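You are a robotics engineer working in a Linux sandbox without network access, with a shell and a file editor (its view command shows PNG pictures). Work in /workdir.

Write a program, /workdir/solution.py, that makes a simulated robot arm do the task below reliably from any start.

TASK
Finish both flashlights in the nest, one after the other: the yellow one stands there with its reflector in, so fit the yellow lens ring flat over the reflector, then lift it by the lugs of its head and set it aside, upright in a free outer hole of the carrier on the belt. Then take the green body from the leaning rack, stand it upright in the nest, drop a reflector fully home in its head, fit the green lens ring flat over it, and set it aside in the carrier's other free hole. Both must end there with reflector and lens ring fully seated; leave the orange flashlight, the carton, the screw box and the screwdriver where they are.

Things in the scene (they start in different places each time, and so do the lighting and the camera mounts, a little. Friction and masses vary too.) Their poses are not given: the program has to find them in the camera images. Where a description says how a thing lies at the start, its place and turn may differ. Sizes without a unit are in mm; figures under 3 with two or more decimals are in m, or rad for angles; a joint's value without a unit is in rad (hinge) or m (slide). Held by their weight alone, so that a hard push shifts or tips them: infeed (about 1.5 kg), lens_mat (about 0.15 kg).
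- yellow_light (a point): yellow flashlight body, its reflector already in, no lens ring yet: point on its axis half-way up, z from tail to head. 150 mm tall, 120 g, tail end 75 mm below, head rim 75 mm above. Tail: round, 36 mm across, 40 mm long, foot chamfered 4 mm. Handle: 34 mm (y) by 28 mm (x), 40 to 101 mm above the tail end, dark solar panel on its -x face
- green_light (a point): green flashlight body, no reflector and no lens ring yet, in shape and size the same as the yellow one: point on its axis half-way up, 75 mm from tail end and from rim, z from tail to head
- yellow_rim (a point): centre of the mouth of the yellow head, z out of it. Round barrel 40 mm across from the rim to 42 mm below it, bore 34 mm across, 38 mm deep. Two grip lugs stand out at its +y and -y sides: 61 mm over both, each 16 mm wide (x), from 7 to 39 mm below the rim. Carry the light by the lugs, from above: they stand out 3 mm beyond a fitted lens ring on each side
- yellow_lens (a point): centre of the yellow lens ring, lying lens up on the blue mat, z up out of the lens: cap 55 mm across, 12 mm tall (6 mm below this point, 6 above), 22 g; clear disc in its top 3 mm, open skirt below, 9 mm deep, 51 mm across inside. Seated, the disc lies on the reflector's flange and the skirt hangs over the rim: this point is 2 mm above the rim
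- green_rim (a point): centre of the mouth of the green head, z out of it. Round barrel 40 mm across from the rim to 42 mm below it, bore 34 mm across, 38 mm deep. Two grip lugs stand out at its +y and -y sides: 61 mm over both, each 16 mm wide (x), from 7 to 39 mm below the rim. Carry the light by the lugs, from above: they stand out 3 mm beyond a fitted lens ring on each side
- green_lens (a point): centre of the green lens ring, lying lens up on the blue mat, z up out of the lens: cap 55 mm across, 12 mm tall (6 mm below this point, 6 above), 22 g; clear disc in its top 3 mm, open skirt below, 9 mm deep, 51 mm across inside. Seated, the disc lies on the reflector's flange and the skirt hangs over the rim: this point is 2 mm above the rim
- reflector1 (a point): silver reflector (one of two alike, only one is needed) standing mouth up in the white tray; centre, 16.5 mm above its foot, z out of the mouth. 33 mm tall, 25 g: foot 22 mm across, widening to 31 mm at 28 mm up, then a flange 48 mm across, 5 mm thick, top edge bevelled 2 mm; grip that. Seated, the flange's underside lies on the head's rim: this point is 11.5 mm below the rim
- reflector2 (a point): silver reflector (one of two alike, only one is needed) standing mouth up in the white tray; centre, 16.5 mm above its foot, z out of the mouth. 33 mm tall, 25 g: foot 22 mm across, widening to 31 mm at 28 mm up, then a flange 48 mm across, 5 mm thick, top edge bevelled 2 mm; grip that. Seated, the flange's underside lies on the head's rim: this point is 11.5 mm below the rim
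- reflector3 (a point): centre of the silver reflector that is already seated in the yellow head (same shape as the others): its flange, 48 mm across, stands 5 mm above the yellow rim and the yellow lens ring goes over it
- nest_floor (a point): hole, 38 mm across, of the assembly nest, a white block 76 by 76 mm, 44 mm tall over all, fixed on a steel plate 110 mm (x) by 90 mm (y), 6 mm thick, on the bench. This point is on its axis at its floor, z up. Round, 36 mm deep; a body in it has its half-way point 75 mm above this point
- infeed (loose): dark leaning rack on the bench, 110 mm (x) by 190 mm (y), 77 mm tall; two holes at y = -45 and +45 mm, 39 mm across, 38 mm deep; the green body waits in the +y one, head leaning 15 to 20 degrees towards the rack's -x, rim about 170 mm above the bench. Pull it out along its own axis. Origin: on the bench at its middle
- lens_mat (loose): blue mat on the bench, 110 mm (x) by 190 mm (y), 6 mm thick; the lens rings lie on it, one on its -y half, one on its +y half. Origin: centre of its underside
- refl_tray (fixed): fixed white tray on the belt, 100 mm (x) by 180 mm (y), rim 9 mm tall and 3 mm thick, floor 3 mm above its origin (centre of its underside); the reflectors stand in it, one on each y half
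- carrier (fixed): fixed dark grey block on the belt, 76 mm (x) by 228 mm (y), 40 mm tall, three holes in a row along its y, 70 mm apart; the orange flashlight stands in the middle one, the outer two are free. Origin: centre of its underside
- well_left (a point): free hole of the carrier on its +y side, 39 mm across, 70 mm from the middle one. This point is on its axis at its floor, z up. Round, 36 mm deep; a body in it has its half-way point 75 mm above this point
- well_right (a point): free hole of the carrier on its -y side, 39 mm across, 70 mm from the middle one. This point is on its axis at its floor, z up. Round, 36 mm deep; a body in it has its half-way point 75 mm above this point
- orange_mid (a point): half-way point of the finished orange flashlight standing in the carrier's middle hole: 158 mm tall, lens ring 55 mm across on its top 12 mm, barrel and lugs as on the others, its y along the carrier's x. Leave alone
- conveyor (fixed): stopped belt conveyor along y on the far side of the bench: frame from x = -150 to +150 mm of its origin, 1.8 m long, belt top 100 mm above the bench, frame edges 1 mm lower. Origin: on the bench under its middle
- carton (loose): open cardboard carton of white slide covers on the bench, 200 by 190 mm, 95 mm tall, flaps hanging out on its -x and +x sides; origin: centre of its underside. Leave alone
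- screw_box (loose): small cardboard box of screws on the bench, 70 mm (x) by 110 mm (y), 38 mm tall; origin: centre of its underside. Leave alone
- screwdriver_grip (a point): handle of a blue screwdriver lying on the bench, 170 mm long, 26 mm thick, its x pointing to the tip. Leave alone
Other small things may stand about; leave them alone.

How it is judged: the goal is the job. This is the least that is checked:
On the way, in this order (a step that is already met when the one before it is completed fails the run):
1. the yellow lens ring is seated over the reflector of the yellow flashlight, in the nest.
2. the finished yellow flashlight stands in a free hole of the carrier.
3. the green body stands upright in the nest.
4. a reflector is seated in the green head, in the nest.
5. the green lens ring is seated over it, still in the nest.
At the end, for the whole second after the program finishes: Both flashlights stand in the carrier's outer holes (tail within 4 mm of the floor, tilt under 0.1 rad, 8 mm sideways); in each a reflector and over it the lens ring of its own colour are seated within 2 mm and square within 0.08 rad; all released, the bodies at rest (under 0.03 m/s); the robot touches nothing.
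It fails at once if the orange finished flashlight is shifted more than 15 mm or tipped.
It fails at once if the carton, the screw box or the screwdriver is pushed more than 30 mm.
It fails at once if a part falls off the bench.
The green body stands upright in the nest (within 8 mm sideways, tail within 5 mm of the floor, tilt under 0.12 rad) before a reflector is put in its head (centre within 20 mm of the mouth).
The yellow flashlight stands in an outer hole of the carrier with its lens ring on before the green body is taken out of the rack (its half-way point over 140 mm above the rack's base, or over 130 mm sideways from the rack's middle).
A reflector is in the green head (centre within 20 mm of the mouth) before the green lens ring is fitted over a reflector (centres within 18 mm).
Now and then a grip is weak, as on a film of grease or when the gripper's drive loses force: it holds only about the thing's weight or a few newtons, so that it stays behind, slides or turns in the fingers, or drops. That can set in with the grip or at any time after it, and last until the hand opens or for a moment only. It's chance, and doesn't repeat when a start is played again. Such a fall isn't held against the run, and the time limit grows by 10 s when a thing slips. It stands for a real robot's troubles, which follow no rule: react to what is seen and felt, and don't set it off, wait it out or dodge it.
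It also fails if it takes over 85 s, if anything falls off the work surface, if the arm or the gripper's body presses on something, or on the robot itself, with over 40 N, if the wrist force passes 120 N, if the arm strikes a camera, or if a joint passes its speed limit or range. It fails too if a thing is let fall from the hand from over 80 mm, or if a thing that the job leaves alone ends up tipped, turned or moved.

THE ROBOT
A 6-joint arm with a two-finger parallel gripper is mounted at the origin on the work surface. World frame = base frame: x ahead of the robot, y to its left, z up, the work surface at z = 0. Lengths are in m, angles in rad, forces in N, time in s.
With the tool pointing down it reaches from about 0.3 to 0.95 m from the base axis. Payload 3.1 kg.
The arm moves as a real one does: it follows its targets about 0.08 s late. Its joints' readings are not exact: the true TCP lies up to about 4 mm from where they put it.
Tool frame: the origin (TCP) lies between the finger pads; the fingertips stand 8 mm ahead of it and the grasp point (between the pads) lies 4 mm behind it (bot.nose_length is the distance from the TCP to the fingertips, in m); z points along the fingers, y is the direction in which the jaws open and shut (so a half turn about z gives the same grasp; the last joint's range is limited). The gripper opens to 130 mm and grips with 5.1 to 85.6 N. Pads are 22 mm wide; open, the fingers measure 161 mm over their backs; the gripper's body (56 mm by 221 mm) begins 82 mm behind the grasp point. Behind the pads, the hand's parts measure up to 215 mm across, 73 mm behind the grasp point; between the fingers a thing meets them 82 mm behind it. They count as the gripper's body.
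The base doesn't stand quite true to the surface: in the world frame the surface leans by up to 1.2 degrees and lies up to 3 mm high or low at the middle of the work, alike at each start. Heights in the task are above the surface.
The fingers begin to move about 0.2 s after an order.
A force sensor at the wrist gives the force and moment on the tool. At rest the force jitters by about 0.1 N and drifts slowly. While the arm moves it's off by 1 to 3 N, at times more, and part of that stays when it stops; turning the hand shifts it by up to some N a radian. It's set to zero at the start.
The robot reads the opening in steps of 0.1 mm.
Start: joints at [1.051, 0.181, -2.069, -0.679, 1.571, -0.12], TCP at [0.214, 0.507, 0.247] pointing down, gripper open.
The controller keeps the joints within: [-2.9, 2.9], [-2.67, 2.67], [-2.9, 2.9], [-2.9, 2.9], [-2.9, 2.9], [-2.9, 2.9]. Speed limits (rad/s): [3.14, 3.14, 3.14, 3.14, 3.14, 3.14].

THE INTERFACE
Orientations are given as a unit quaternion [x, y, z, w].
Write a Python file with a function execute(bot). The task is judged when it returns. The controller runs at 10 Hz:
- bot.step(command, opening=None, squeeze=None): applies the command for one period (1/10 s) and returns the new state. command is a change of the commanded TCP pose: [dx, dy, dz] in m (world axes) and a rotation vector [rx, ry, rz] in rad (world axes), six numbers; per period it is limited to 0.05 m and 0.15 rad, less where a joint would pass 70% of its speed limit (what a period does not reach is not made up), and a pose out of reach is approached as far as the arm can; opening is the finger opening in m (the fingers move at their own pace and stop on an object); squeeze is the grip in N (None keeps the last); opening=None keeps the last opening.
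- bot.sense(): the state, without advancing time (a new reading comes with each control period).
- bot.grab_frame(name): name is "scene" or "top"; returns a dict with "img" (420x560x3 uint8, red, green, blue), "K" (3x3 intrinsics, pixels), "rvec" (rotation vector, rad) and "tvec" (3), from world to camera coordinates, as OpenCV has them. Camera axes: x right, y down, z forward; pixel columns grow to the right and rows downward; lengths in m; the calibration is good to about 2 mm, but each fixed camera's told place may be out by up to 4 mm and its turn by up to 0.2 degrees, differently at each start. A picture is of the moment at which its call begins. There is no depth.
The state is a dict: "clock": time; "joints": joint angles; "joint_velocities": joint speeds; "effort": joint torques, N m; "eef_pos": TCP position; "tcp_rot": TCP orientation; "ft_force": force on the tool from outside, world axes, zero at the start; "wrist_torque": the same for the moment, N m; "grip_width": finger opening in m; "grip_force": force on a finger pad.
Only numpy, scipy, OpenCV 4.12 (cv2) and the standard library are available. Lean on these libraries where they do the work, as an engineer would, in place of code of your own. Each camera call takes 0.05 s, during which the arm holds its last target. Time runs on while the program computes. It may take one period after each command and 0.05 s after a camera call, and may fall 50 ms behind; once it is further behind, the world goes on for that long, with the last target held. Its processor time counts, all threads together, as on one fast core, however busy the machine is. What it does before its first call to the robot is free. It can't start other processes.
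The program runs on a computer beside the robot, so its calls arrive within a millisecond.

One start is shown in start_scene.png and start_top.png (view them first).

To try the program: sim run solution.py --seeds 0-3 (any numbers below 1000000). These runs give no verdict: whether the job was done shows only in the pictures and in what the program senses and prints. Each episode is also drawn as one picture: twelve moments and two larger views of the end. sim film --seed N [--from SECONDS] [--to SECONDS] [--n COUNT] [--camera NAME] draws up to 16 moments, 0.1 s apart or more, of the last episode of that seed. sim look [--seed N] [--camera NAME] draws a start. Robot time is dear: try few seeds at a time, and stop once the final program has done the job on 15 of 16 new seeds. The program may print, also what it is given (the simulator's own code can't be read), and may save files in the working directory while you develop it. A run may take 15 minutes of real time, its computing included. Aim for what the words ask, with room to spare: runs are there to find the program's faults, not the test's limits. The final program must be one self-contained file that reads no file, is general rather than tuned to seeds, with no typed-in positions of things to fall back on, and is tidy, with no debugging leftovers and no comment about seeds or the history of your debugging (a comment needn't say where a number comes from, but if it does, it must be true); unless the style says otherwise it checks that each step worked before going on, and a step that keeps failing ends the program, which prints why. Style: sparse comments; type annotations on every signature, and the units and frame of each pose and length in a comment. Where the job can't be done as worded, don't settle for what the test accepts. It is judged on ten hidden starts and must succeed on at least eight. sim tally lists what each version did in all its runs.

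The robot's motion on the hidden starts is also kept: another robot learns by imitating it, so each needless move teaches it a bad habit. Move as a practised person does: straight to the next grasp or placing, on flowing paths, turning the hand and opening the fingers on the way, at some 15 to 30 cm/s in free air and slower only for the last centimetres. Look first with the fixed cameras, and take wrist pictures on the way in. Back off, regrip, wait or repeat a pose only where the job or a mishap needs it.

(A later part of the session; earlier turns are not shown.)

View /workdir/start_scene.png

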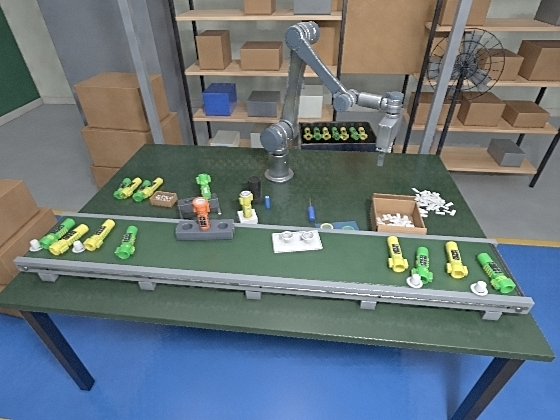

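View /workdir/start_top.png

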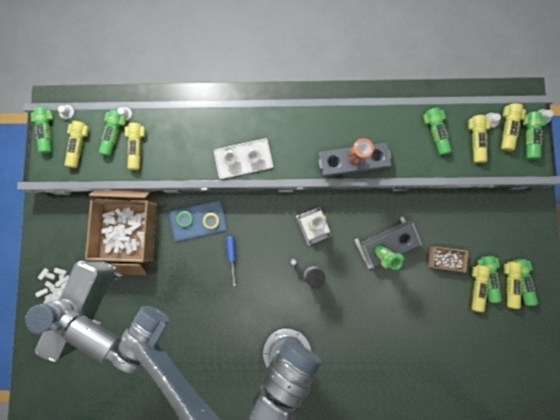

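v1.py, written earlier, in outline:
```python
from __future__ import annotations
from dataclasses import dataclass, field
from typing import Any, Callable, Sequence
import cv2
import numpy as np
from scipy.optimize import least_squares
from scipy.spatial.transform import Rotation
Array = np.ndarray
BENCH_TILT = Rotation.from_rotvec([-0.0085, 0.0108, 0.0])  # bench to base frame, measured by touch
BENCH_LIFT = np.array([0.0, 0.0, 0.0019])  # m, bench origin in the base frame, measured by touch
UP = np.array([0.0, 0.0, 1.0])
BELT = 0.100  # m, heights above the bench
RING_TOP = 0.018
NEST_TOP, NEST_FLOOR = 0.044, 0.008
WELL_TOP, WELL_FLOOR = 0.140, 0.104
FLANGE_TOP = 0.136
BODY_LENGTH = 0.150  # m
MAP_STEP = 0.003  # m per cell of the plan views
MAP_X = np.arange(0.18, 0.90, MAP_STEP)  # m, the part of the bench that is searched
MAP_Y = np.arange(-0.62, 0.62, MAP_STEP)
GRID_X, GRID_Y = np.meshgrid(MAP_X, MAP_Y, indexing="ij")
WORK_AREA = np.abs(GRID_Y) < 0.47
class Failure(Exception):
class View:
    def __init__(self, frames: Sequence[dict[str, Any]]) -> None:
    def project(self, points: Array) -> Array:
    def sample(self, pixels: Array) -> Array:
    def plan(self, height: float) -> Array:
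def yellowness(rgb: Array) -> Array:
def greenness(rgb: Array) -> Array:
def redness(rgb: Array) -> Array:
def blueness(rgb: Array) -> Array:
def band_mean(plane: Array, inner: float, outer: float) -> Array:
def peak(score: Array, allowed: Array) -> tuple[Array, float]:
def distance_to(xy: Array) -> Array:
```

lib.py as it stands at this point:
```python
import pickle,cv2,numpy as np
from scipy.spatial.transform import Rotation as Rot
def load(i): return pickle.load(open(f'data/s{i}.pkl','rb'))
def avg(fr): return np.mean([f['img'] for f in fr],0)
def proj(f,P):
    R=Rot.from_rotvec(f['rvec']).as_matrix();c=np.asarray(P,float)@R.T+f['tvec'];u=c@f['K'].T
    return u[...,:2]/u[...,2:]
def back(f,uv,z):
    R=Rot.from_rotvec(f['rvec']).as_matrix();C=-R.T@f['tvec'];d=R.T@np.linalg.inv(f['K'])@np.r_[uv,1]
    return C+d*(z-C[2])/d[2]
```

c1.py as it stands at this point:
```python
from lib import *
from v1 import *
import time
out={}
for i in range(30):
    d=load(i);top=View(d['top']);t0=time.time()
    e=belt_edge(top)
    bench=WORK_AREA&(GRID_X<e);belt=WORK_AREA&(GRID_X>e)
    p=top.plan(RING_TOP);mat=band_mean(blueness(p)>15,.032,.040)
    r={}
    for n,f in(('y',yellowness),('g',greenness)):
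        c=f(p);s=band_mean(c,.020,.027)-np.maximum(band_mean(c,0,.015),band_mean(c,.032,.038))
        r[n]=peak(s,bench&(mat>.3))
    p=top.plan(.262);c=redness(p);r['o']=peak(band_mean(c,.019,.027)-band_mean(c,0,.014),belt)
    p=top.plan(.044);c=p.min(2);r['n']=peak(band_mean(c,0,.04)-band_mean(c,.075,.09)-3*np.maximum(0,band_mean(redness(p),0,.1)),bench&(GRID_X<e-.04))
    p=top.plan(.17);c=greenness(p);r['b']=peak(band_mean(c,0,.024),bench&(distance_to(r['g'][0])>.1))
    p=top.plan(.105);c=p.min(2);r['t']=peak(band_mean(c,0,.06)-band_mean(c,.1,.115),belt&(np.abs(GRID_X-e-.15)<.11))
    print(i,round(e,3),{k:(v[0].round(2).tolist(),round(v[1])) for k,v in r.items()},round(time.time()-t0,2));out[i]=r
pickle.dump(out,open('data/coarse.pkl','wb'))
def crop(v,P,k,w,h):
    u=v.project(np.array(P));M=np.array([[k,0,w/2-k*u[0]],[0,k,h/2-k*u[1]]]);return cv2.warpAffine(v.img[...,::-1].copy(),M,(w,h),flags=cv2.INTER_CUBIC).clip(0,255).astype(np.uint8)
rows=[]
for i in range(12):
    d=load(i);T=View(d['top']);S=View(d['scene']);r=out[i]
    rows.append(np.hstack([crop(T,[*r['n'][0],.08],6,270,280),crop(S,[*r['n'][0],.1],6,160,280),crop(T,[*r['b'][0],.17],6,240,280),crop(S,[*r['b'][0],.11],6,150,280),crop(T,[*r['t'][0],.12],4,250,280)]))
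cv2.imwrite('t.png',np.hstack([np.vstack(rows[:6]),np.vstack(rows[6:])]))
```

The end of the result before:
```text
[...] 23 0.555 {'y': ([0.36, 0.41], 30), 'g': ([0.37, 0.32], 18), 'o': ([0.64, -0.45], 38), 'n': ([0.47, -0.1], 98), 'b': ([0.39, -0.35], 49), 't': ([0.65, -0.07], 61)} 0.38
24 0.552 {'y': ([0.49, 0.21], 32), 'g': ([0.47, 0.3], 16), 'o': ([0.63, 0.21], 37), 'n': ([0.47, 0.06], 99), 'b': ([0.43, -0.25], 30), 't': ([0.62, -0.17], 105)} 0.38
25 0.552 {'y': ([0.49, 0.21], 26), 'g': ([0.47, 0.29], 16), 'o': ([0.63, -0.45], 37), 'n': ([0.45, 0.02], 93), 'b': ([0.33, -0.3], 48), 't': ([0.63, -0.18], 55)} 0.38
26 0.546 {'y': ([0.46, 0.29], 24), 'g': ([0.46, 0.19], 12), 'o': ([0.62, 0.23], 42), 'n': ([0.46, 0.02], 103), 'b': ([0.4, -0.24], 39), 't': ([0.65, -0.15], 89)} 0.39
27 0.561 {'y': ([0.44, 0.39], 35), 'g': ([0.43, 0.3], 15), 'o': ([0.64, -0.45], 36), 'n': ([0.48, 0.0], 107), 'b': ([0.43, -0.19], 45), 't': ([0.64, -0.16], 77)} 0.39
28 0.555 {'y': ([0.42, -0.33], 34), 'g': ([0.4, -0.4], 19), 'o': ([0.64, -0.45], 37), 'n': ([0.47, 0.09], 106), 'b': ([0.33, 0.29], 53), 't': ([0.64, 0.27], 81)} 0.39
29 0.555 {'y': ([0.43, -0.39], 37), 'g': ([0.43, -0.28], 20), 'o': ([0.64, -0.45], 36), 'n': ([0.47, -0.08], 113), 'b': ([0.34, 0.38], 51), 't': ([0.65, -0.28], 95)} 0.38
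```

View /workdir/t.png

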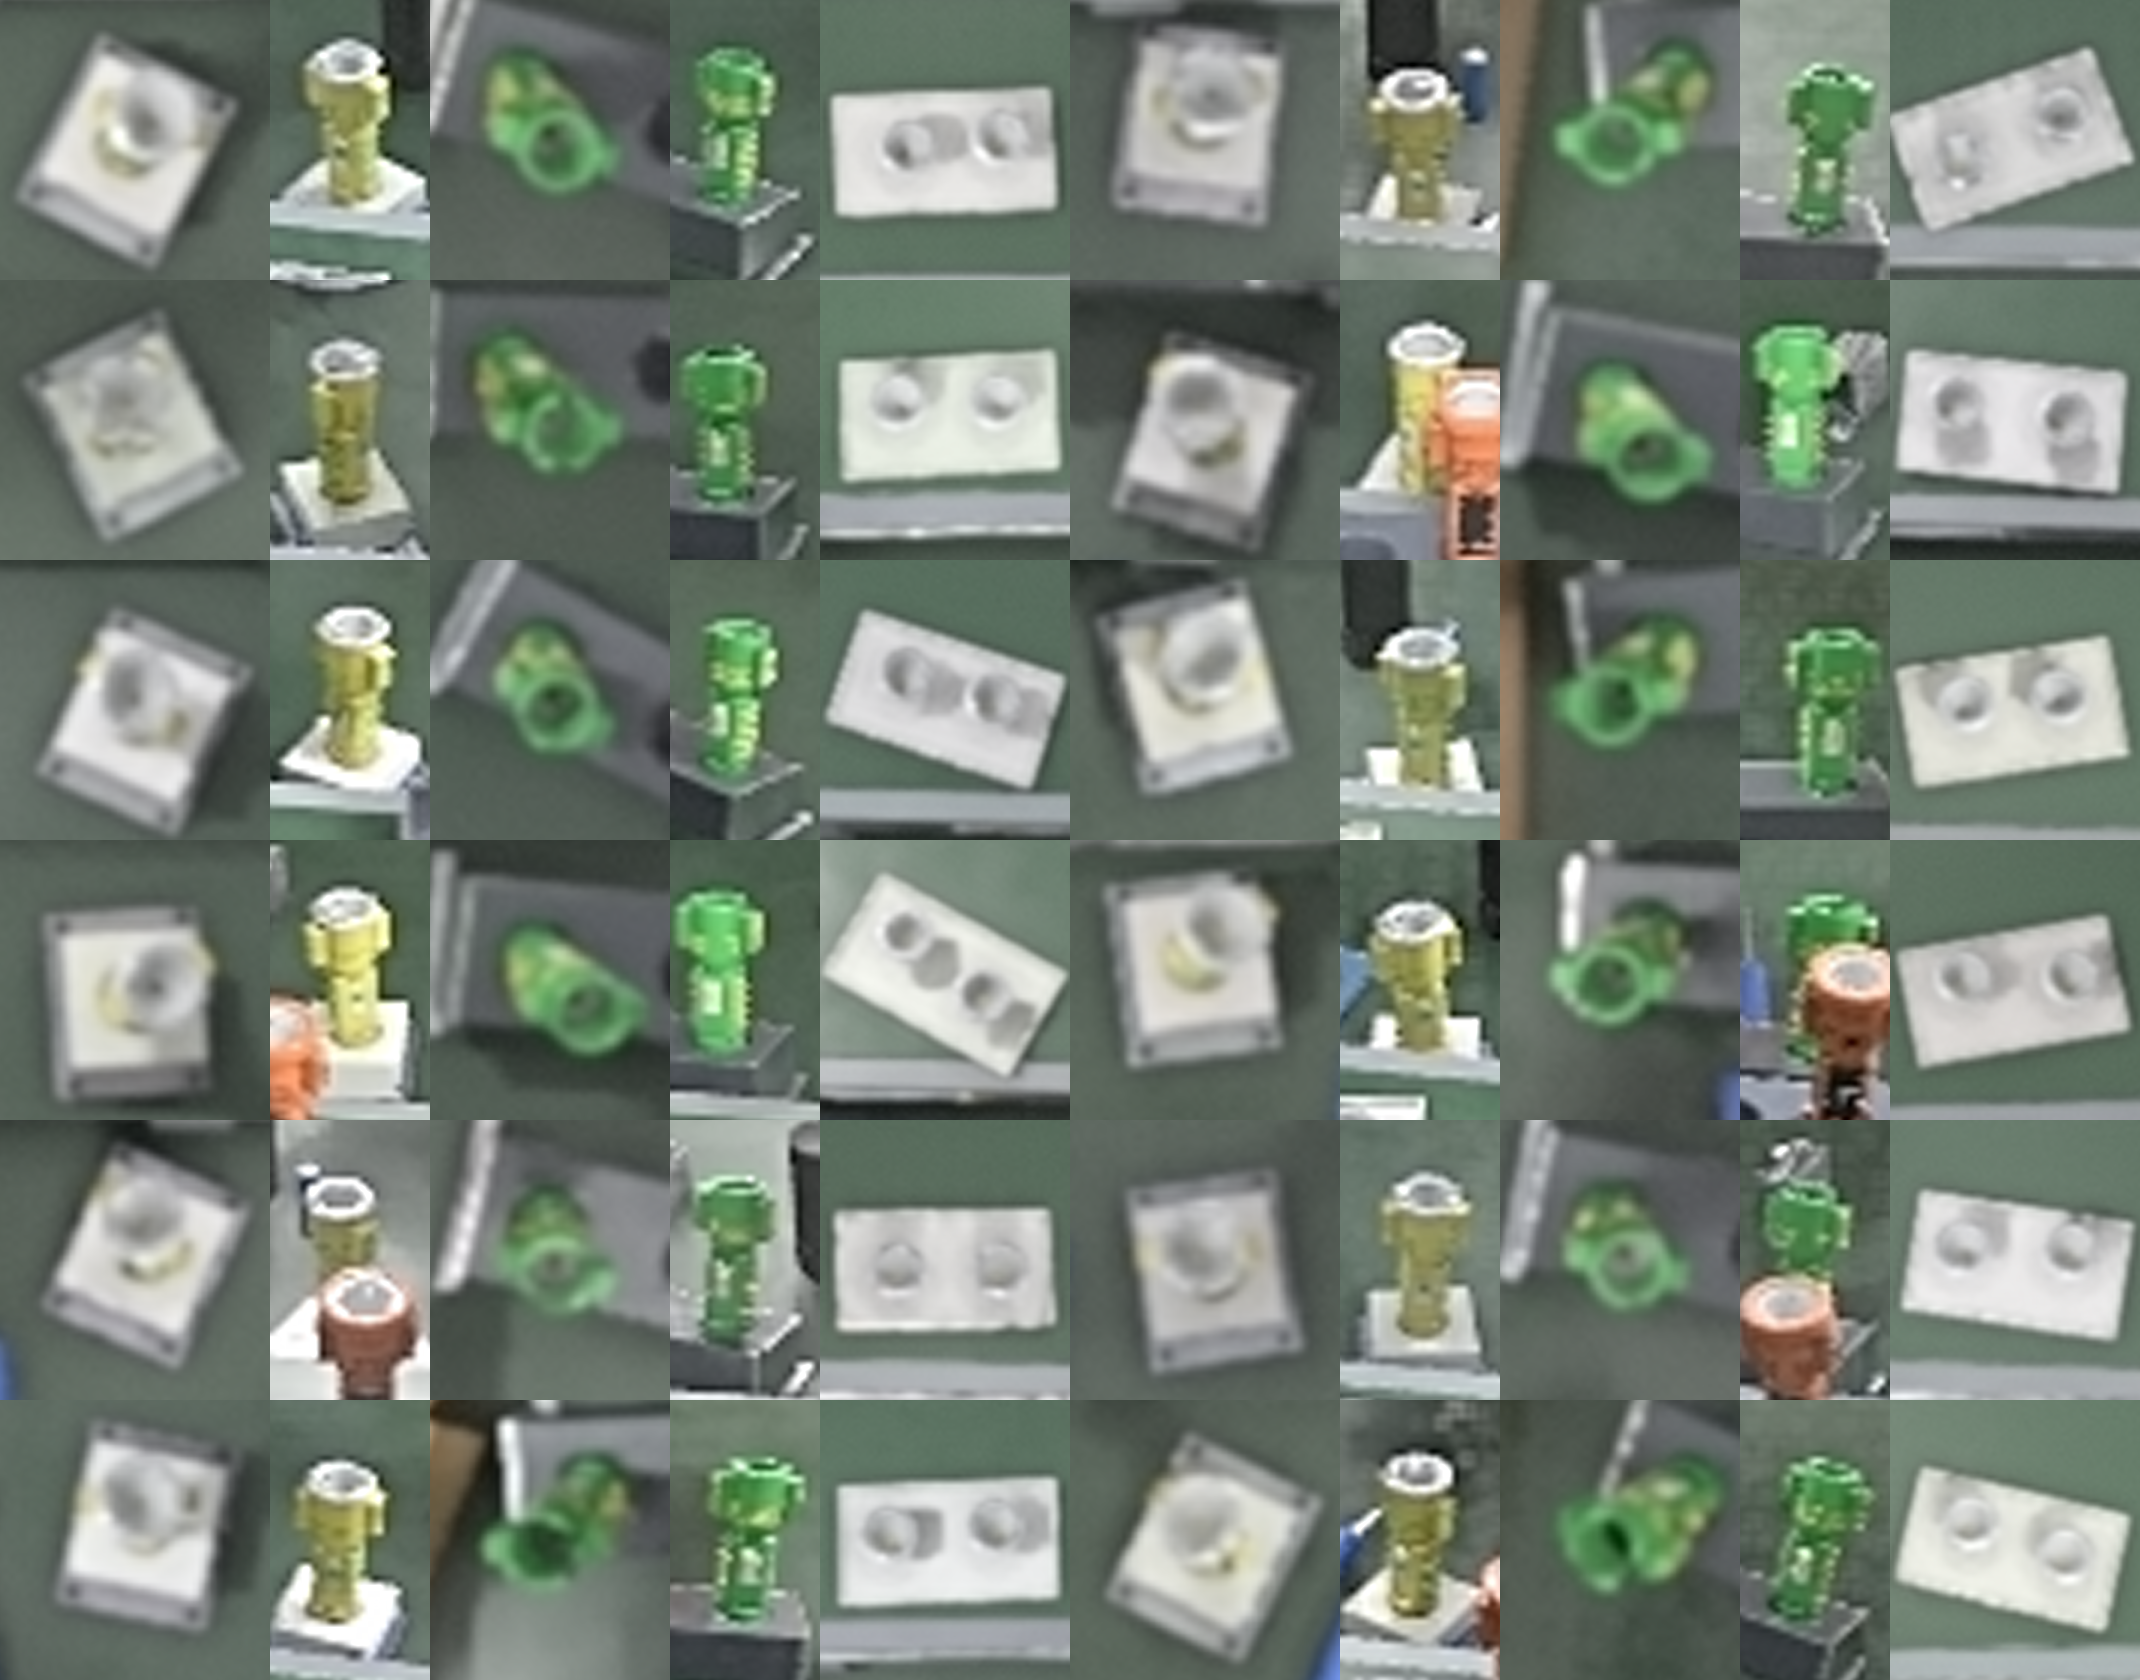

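```bash
cd /workdir; cat > v2.py <<'E'
from v1 import *
from scipy.special import expit

Solid = Array  # corner points (m) of a convex shape


def circle(radius: float, z: float = 0.0, n: int = 16) -> Array:
    a = np.arange(n) * 2 * np.pi / n
    return np.c_[radius * np.cos(a), radius * np.sin(a), np.full(n, z)]


def cylinder(radius: float, z0: float, z1: float) -> Solid:
    return np.r_[circle(radius, z0), circle(radius, z1)]


def box(dx: float, dy: float, z0: float, z1: float) -> Solid:
    return np.array([[x * dx / 2, y * dy / 2, z] for x in (-1, 1) for y in (-1, 1) for z in (z0, z1)])


def turn(yaw: float) -> Array:
    """Rotation matrix about the vertical."""
    c, s = np.cos(yaw), np.sin(yaw)
    return np.array([[c, -s, 0.0], [s, c, 0.0], [0.0, 0.0, 1.0]])


def placed(points: Array, pose: Array) -> Array:
    """Points (m) moved to a plan pose (x, y in m, yaw)."""
    return points @ turn(pose[2]).T + [pose[0], pose[1], 0.0]


def outline_distance(pixels: Array, corners: Array) -> Array:
    """Signed distance (px) of pixels from the convex hull of corner pixels; negative inside."""
    hull = cv2.convexHull(corners.astype(np.float32))[:, 0]
    side = np.roll(hull, -1, axis=0) - hull
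    normal = side[:, ::-1] * np.float32([1, -1]) / (np.hypot(*side.T)[:, None] + 1e-9)
    return (normal @ pixels.T - (normal * hull).sum(axis=1)[:, None]).max(axis=0)


class Patch:
    """The pixels round some solids, for comparing a drawing of them with the picture."""

    def __init__(self, view: View, solids: Sequence[Solid], margin: float) -> None:
        corners = view.project(np.concatenate(solids))
        low = np.maximum(corners.min(axis=0) - margin, 0).astype(int)
        high = np.minimum(corners.max(axis=0) + margin + 1, view.img.shape[1::-1]).astype(int)
        pixels = np.mgrid[low[0]:high[0], low[1]:high[1]].reshape(2, -1).T
        near = pixels[outline_distance(pixels, corners) < margin]
        self.view, self.pixels, self.rgb = view, near.astype(np.float32), view.img[near[:, 1], near[:, 0]]

    def cover(self, solid: Solid, nudge: Array | float = 0.0) -> Array:
        """How much of each pixel a solid covers, drawn nudge (px) aside."""
        return expit(-outline_distance(self.pixels, self.view.project(solid) + nudge) / 0.4)

    def silhouette(self, solids: Sequence[Solid], nudge: Array | float = 0.0) -> Array:
        return np.max([self.cover(s, nudge) for s in solids], axis=0)

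    def mismatch(self, solids: Sequence[Solid]) -> Array:
        """Colour left unexplained by the solids painted back to front, each in its best flat colour."""
        free, layers = np.ones(len(self.pixels)), []
        for solid in reversed(solids):
            layers.append(free * self.cover(solid))
            free = free - layers[-1]
        across = (self.pixels - self.pixels.mean(axis=0)).T / 10
        basis = np.array([*layers, free, *(free * across)])
        colours = np.linalg.solve(basis @ basis.T + 1e-3 * np.eye(len(basis)), basis @ self.rgb)
        return np.linalg.norm(basis.T @ colours - self.rgb, axis=1) if False else (basis.T @ colours - self.rgb).ravel()


def solve(residual: Callable[[Array], Array], start: Array, unit: Sequence[float], spread: float) -> Array:
    """Robust least squares; unit is a small change of each parameter, spread a usual residual."""
    scale = np.asarray(unit)
    fit = least_squares(lambda u: residual(start + (u - 100) * scale), np.full(len(start), 100.0), diff_step=1e-3,
                        loss="soft_l1", f_scale=spread, x_scale=0.1, xtol=3e-4, ftol=1e-5, max_nfev=15)
    return start + (fit.x - 100) * scale


def fit_painted(view: View, solids: Sequence[Solid], start: Array, yaws: Sequence[float] = ()) -> Array:
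    """Plan pose (x, y in m, yaw) of stacked solids; with no yaws to try they are taken as round."""
    def drawn(pose: Array) -> list[Solid]:
        return [placed(s, np.r_[pose, 0.0]) for s in solids]

    pose = np.array(start[:2])
    if len(yaws):
        patch = Patch(view, [s for yaw in yaws for s in drawn(np.r_[pose, yaw])], 2)
        pose = np.r_[pose, min(yaws, key=lambda yaw: np.abs(patch.mismatch(drawn(np.r_[pose, yaw]))).sum())]
    for margin in (4, 2.5):
        patch = Patch(view, drawn(pose), margin)
        pose = solve(lambda p: patch.mismatch(drawn(p)), pose, [1e-3, 1e-3, 0.02][:len(pose)], 10.0)
    return pose


RING = [cylinder(0.0275, RING_TOP - 0.012, RING_TOP), circle(0.0275, RING_TOP), circle(0.018, RING_TOP)]
NEST = [box(0.110, 0.090, 0, 0.006), box(0.076, 0.076, 0.006, NEST_TOP), box(0.076, 0.076, NEST_TOP, NEST_TOP),
        cylinder(0.019, NEST_TOP, 0.158), circle(0.024, 0.162), circle(0.015, 0.163)]
CARRIER = [box(0.076, 0.216, BELT, WELL_TOP), box(0.076, 0.216, WELL_TOP, WELL_TOP),
           circle(0.0205, WELL_TOP) + [0, 0.07, 0], circle(0.0205, WELL_TOP) - [0, 0.07, 0],
           cylinder(0.019, WELL_TOP, 0.25), cylinder(0.0275, 0.25, 0.262), circle(0.018, 0.262)]
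TRAY = [box(0.100, 0.180, BELT, BELT + 0.009)]
E
cat > c2.py <<'E'
from lib import *
from v2 import *
import time
np.set_printoptions(suppress=True,linewidth=200,precision=4)
out=pickle.load(open('data/coarse.pkl','rb'))
def crop(v,P,k,w,h,solids=()):
    u=v.project(np.array(P));M=np.array([[k,0,w/2-k*u[0]],[0,k,h/2-k*u[1]]]);im=cv2.warpAffine(v.img[...,::-1].copy(),M,(w,h),flags=cv2.INTER_CUBIC).clip(0,255).astype(np.uint8)
    for s in solids:
        q=cv2.convexHull(((v.project(s)@M[:,:2].T+M[:,2])*16).astype(np.int32));cv2.polylines(im,[q],True,(0,0,255),1,cv2.LINE_AA,4)
    return im
if __name__=='__main__':
  rows=[];F={}
  for i in range(30):
    d=load(i);T=View(d['top']);r=out[i];t=[time.time()]
    c=np.maximum(redness(T.plan(.262)),0);o=peak(band_mean(c,.019,.027)-band_mean(c,0,.014),WORK_AREA&(GRID_X>.55));t.append(time.time())
    y=fit_painted(T,RING,r['y'][0]);g=fit_painted(T,RING,r['g'][0]);t.append(time.time())
    n=fit_painted(T,NEST,r['n'][0],np.arange(-1.5,1.6,.25));t.append(time.time())
    c=fit_painted(T,CARRIER,o[0],np.arange(-.6,.61,.1));t.append(time.time())
    tr=fit_painted(T,TRAY,r['t'][0],np.arange(-1.5,1.6,.25));t.append(time.time())
    print(i,y,g,n,c,tr,np.diff(t).round(2));F[i]=dict(y=y,g=g,n=n,c=c,t=tr)
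    rows.append(np.hstack([crop(T,[*y,.018],8,170,270,[placed(s,[*y,0]) for s in RING]),crop(T,[*g,.018],8,170,270,[placed(s,[*g,0]) for s in RING]),crop(T,[*n[:2],.04],6,250,270,[placed(s,n) for s in NEST]),crop(T,[*c[:2],.17],5,420,270,[placed(s,c) for s in CARRIER])]))
  pickle.dump(F,open('data/fine.pkl','wb'))
  cv2.imwrite('t.png',np.hstack([np.vstack(rows[:6]),np.vstack(rows[6:12])]))
E
export OMP_NUM_THREADS=1 OPENBLAS_NUM_THREADS=1; python3 c2.py
```

View /workdir/t.png

```text
0 [0.376  0.2178] [0.4047 0.3115] [ 0.4701 -0.0988 -0.4803] [0.6252 0.2182 0.1008] [ 0.6877 -0.127   0.0289] [0.03 0.04 0.05 0.09 0.03]
1 [0.4313 0.3628] [0.4301 0.2758] [0.4129 0.058  0.4431] [ 0.6553 -0.0819 -0.1066] [0.644  0.2125 0.0336] [0.03 0.03 0.05 0.07 0.03]
2 [0.4297 0.3394] [0.3982 0.4409] [ 0.4556  0.0961 -0.394 ] [0.6263 0.2587 0.1401] [ 0.6661 -0.0964 -0.3102] [0.03 0.06 0.04 0.1  0.04]
3 [0.4869 0.2052] [0.4983 0.2941] [ 0.4137 -0.1246  0.0823] [ 0.6859 -0.1092 -0.0531] [ 0.6549  0.2026 -0.4941] [0.03 0.04 0.06 0.08 0.03]
4 [0.3457 0.2862] [0.3738 0.3738] [ 0.4703  0.0256 -0.4242] [0.7012 0.0727 0.1058] [ 0.6563 -0.1737  0.0366] [0.03 0.02 0.06 0.09 0.03]
5 [ 0.404  -0.2858] [ 0.454  -0.1823] [ 0.4337  0.0812 -0.2067] [ 0.6147 -0.268  -0.0305] [0.6449 0.2708 0.0295] [0.03 0.03 0.06 0.1  0.03]
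6 [ 0.3879 -0.3422] [ 0.4063 -0.4296] [ 0.4854 -0.0412  1.4521] [ 0.6417  0.1653 -0.1348] [ 0.6531 -0.2222  0.3437] [0.03 0.03 0.13 0.08 0.03]
7 [0.3712 0.2585] [0.3952 0.353 ] [ 0.4699  0.0881 -0.2848] [0.6564 0.1317 0.152 ] [ 0.6426 -0.2299 -0.0835] [0.03 0.03 0.05 0.08 0.04]
8 [ 0.3539 -0.352 ] [ 0.3634 -0.2589] [ 0.4658 -0.0211 -1.2744] [ 0.6368  0.246  -0.0751] [ 0.6775 -0.106   0.1887] [0.03 0.04 0.09 0.09 0.03]
9 [ 0.3774 -0.2472] [ 0.3519 -0.3265] [ 0.4915 -0.1163 -1.49  ] [0.6294 0.2511 0.0442] [ 0.6821 -0.1656  0.1555] [0.03 0.03 0.09 0.09 0.03]
10 [0.4013 0.2446] [0.4215 0.3382] [0.437  0.094  0.1869] [ 0.6605 -0.1267 -0.1101] [ 0.665   0.1135 -0.1315] [0.03 0.03 0.05 0.07 0.03]
11 [ 0.3712 -0.3355] [ 0.3727 -0.2352] [ 0.4367  0.0844 -0.4782] [0.6696 0.1762 0.0517] [ 0.6632 -0.2084 -0.2532] [0.03 0.03 0.05 0.08 0.02]
12 [ 0.352  -0.3362] [ 0.3691 -0.4212] [ 0.4497 -0.0868  0.0281] [ 0.675  -0.0867 -0.0427] [ 0.6698  0.1649 -0.0373] [0.03 0.04 0.06 0.08 0.03]
13 [0.4168 0.3676] [0.3739 0.4424] [ 0.4209 -0.0773 -0.2293] [0.6614 0.1812 0.0101] [ 0.6443 -0.1994 -0.0728] [0.03 0.03 0.05 0.07 0.03]
14 [ 0.4694 -0.323 ] [ 0.4562 -0.4168] [ 0.481  -0.0196  0.3677] [ 0.6182 -0.2074 -0.0849] [ 0.6756  0.145  -0.3844] [0.03 0.04 0.05 0.09 0.03]
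15 [0.481  0.2955] [0.46   0.4021] [ 0.4447  0.0146 -0.2765] [ 0.6345 -0.1431  0.0255] [0.7027 0.0985 0.1526] [0.03 0.03 0.09 0.08 0.03]
16 [0.374  0.3445] [0.4291 0.2556] [0.4866 0.0084 1.3846] [0.6273 0.1108 0.0414] [ 0.6612 -0.1902  0.1373] [0.03 0.03 0.16 0.14 0.05]
17 [0.4435 0.4065] [0.4206 0.3235] [ 0.4067 -0.1078 -0.1878] [ 0.6415  0.2358 -0.0973] [ 0.6324 -0.1349 -0.1171] [0.03 0.03 0.05 0.07 0.04]
18 [ 0.3646 -0.2421] [ 0.3442 -0.336 ] [ 0.4744  0.0605 -0.4163] [0.6258 0.2818 0.0712] [ 0.6843 -0.064  -0.2376] [0.03 0.03 0.06 0.08 0.03]
19 [ 0.4322 -0.2511] [ 0.3957 -0.3274] [ 0.4745  0.1214 -0.4405] [ 0.6755 -0.0745 -0.0224] [0.6647 0.2088 0.0715] [0.04 0.06 0.04 0.08 0.04]
20 [ 0.4309 -0.2421] [ 0.4122 -0.3291] [ 0.453  -0.0349  0.014 ] [0.6972 0.0943 0.0961] [ 0.6738 -0.144  -0.1712] [0.03 0.04 0.06 0.07 0.03]
21 [ 0.4165 -0.1575] [ 0.435  -0.2472] [ 0.4283  0.0938 -0.4187] [ 0.6726 -0.1085 -0.0773] [ 0.6442  0.1771 -0.1317] [0.03 0.04 0.08 0.09 0.04]
22 [ 0.3572 -0.4194] [ 0.4306 -0.3441] [ 0.4817 -0.0361  0.1329] [ 0.6325 -0.1889 -0.0203] [ 0.6411  0.2464 -0.1673] [0.03 0.03 0.05 0.1  0.06]
23 [0.3596 0.4058] [0.367 0.318] [ 0.4697 -0.103   1.1942] [0.6268 0.1663 0.0015] [ 0.6636 -0.0756 -0.1168] [0.03 0.03 0.08 0.09 0.04]
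24 [0.4903 0.2156] [0.4757 0.3044] [0.4861 0.05   1.5598] [ 0.6351  0.2136 -0.1352] [ 0.6278 -0.1667  0.0759] [0.03 0.05 0.14 0.1  0.05]
25 [0.485 0.204] [0.4661 0.2862] [0.4468 0.018  1.4562] [0.6054 0.1881 0.0262] [ 0.6457 -0.1858 -0.0517] [0.04 0.05 0.11 0.08 0.04]
26 [0.4548 0.286 ] [0.4534 0.1863] [0.4665 0.0165 0.386 ] [ 0.6248  0.2328 -0.0978] [ 0.6509 -0.1502 -0.3443] [0.03 0.03 0.05 0.08 0.03]
27 [0.4413 0.3957] [0.4299 0.3049] [ 0.4791  0.0055 -0.1852] [0.6243 0.2201 0.0751] [ 0.6425 -0.1576 -0.1629] [0.03 0.03 0.05 0.08 0.04]
28 [ 0.4236 -0.3317] [ 0.3972 -0.4066] [0.4673 0.0958 0.1565] [ 0.6925 -0.0257 -0.0291] [0.6511 0.2668 0.3142] [0.03 0.03 0.05 0.09 0.04]
29 [ 0.4342 -0.3882] [ 0.4339 -0.2835] [ 0.4737 -0.082  -0.2646] [ 0.6295  0.1814 -0.0289] [ 0.6544 -0.2798 -0.4592] [0.03 0.04 0.05 0.09 0.03]
```

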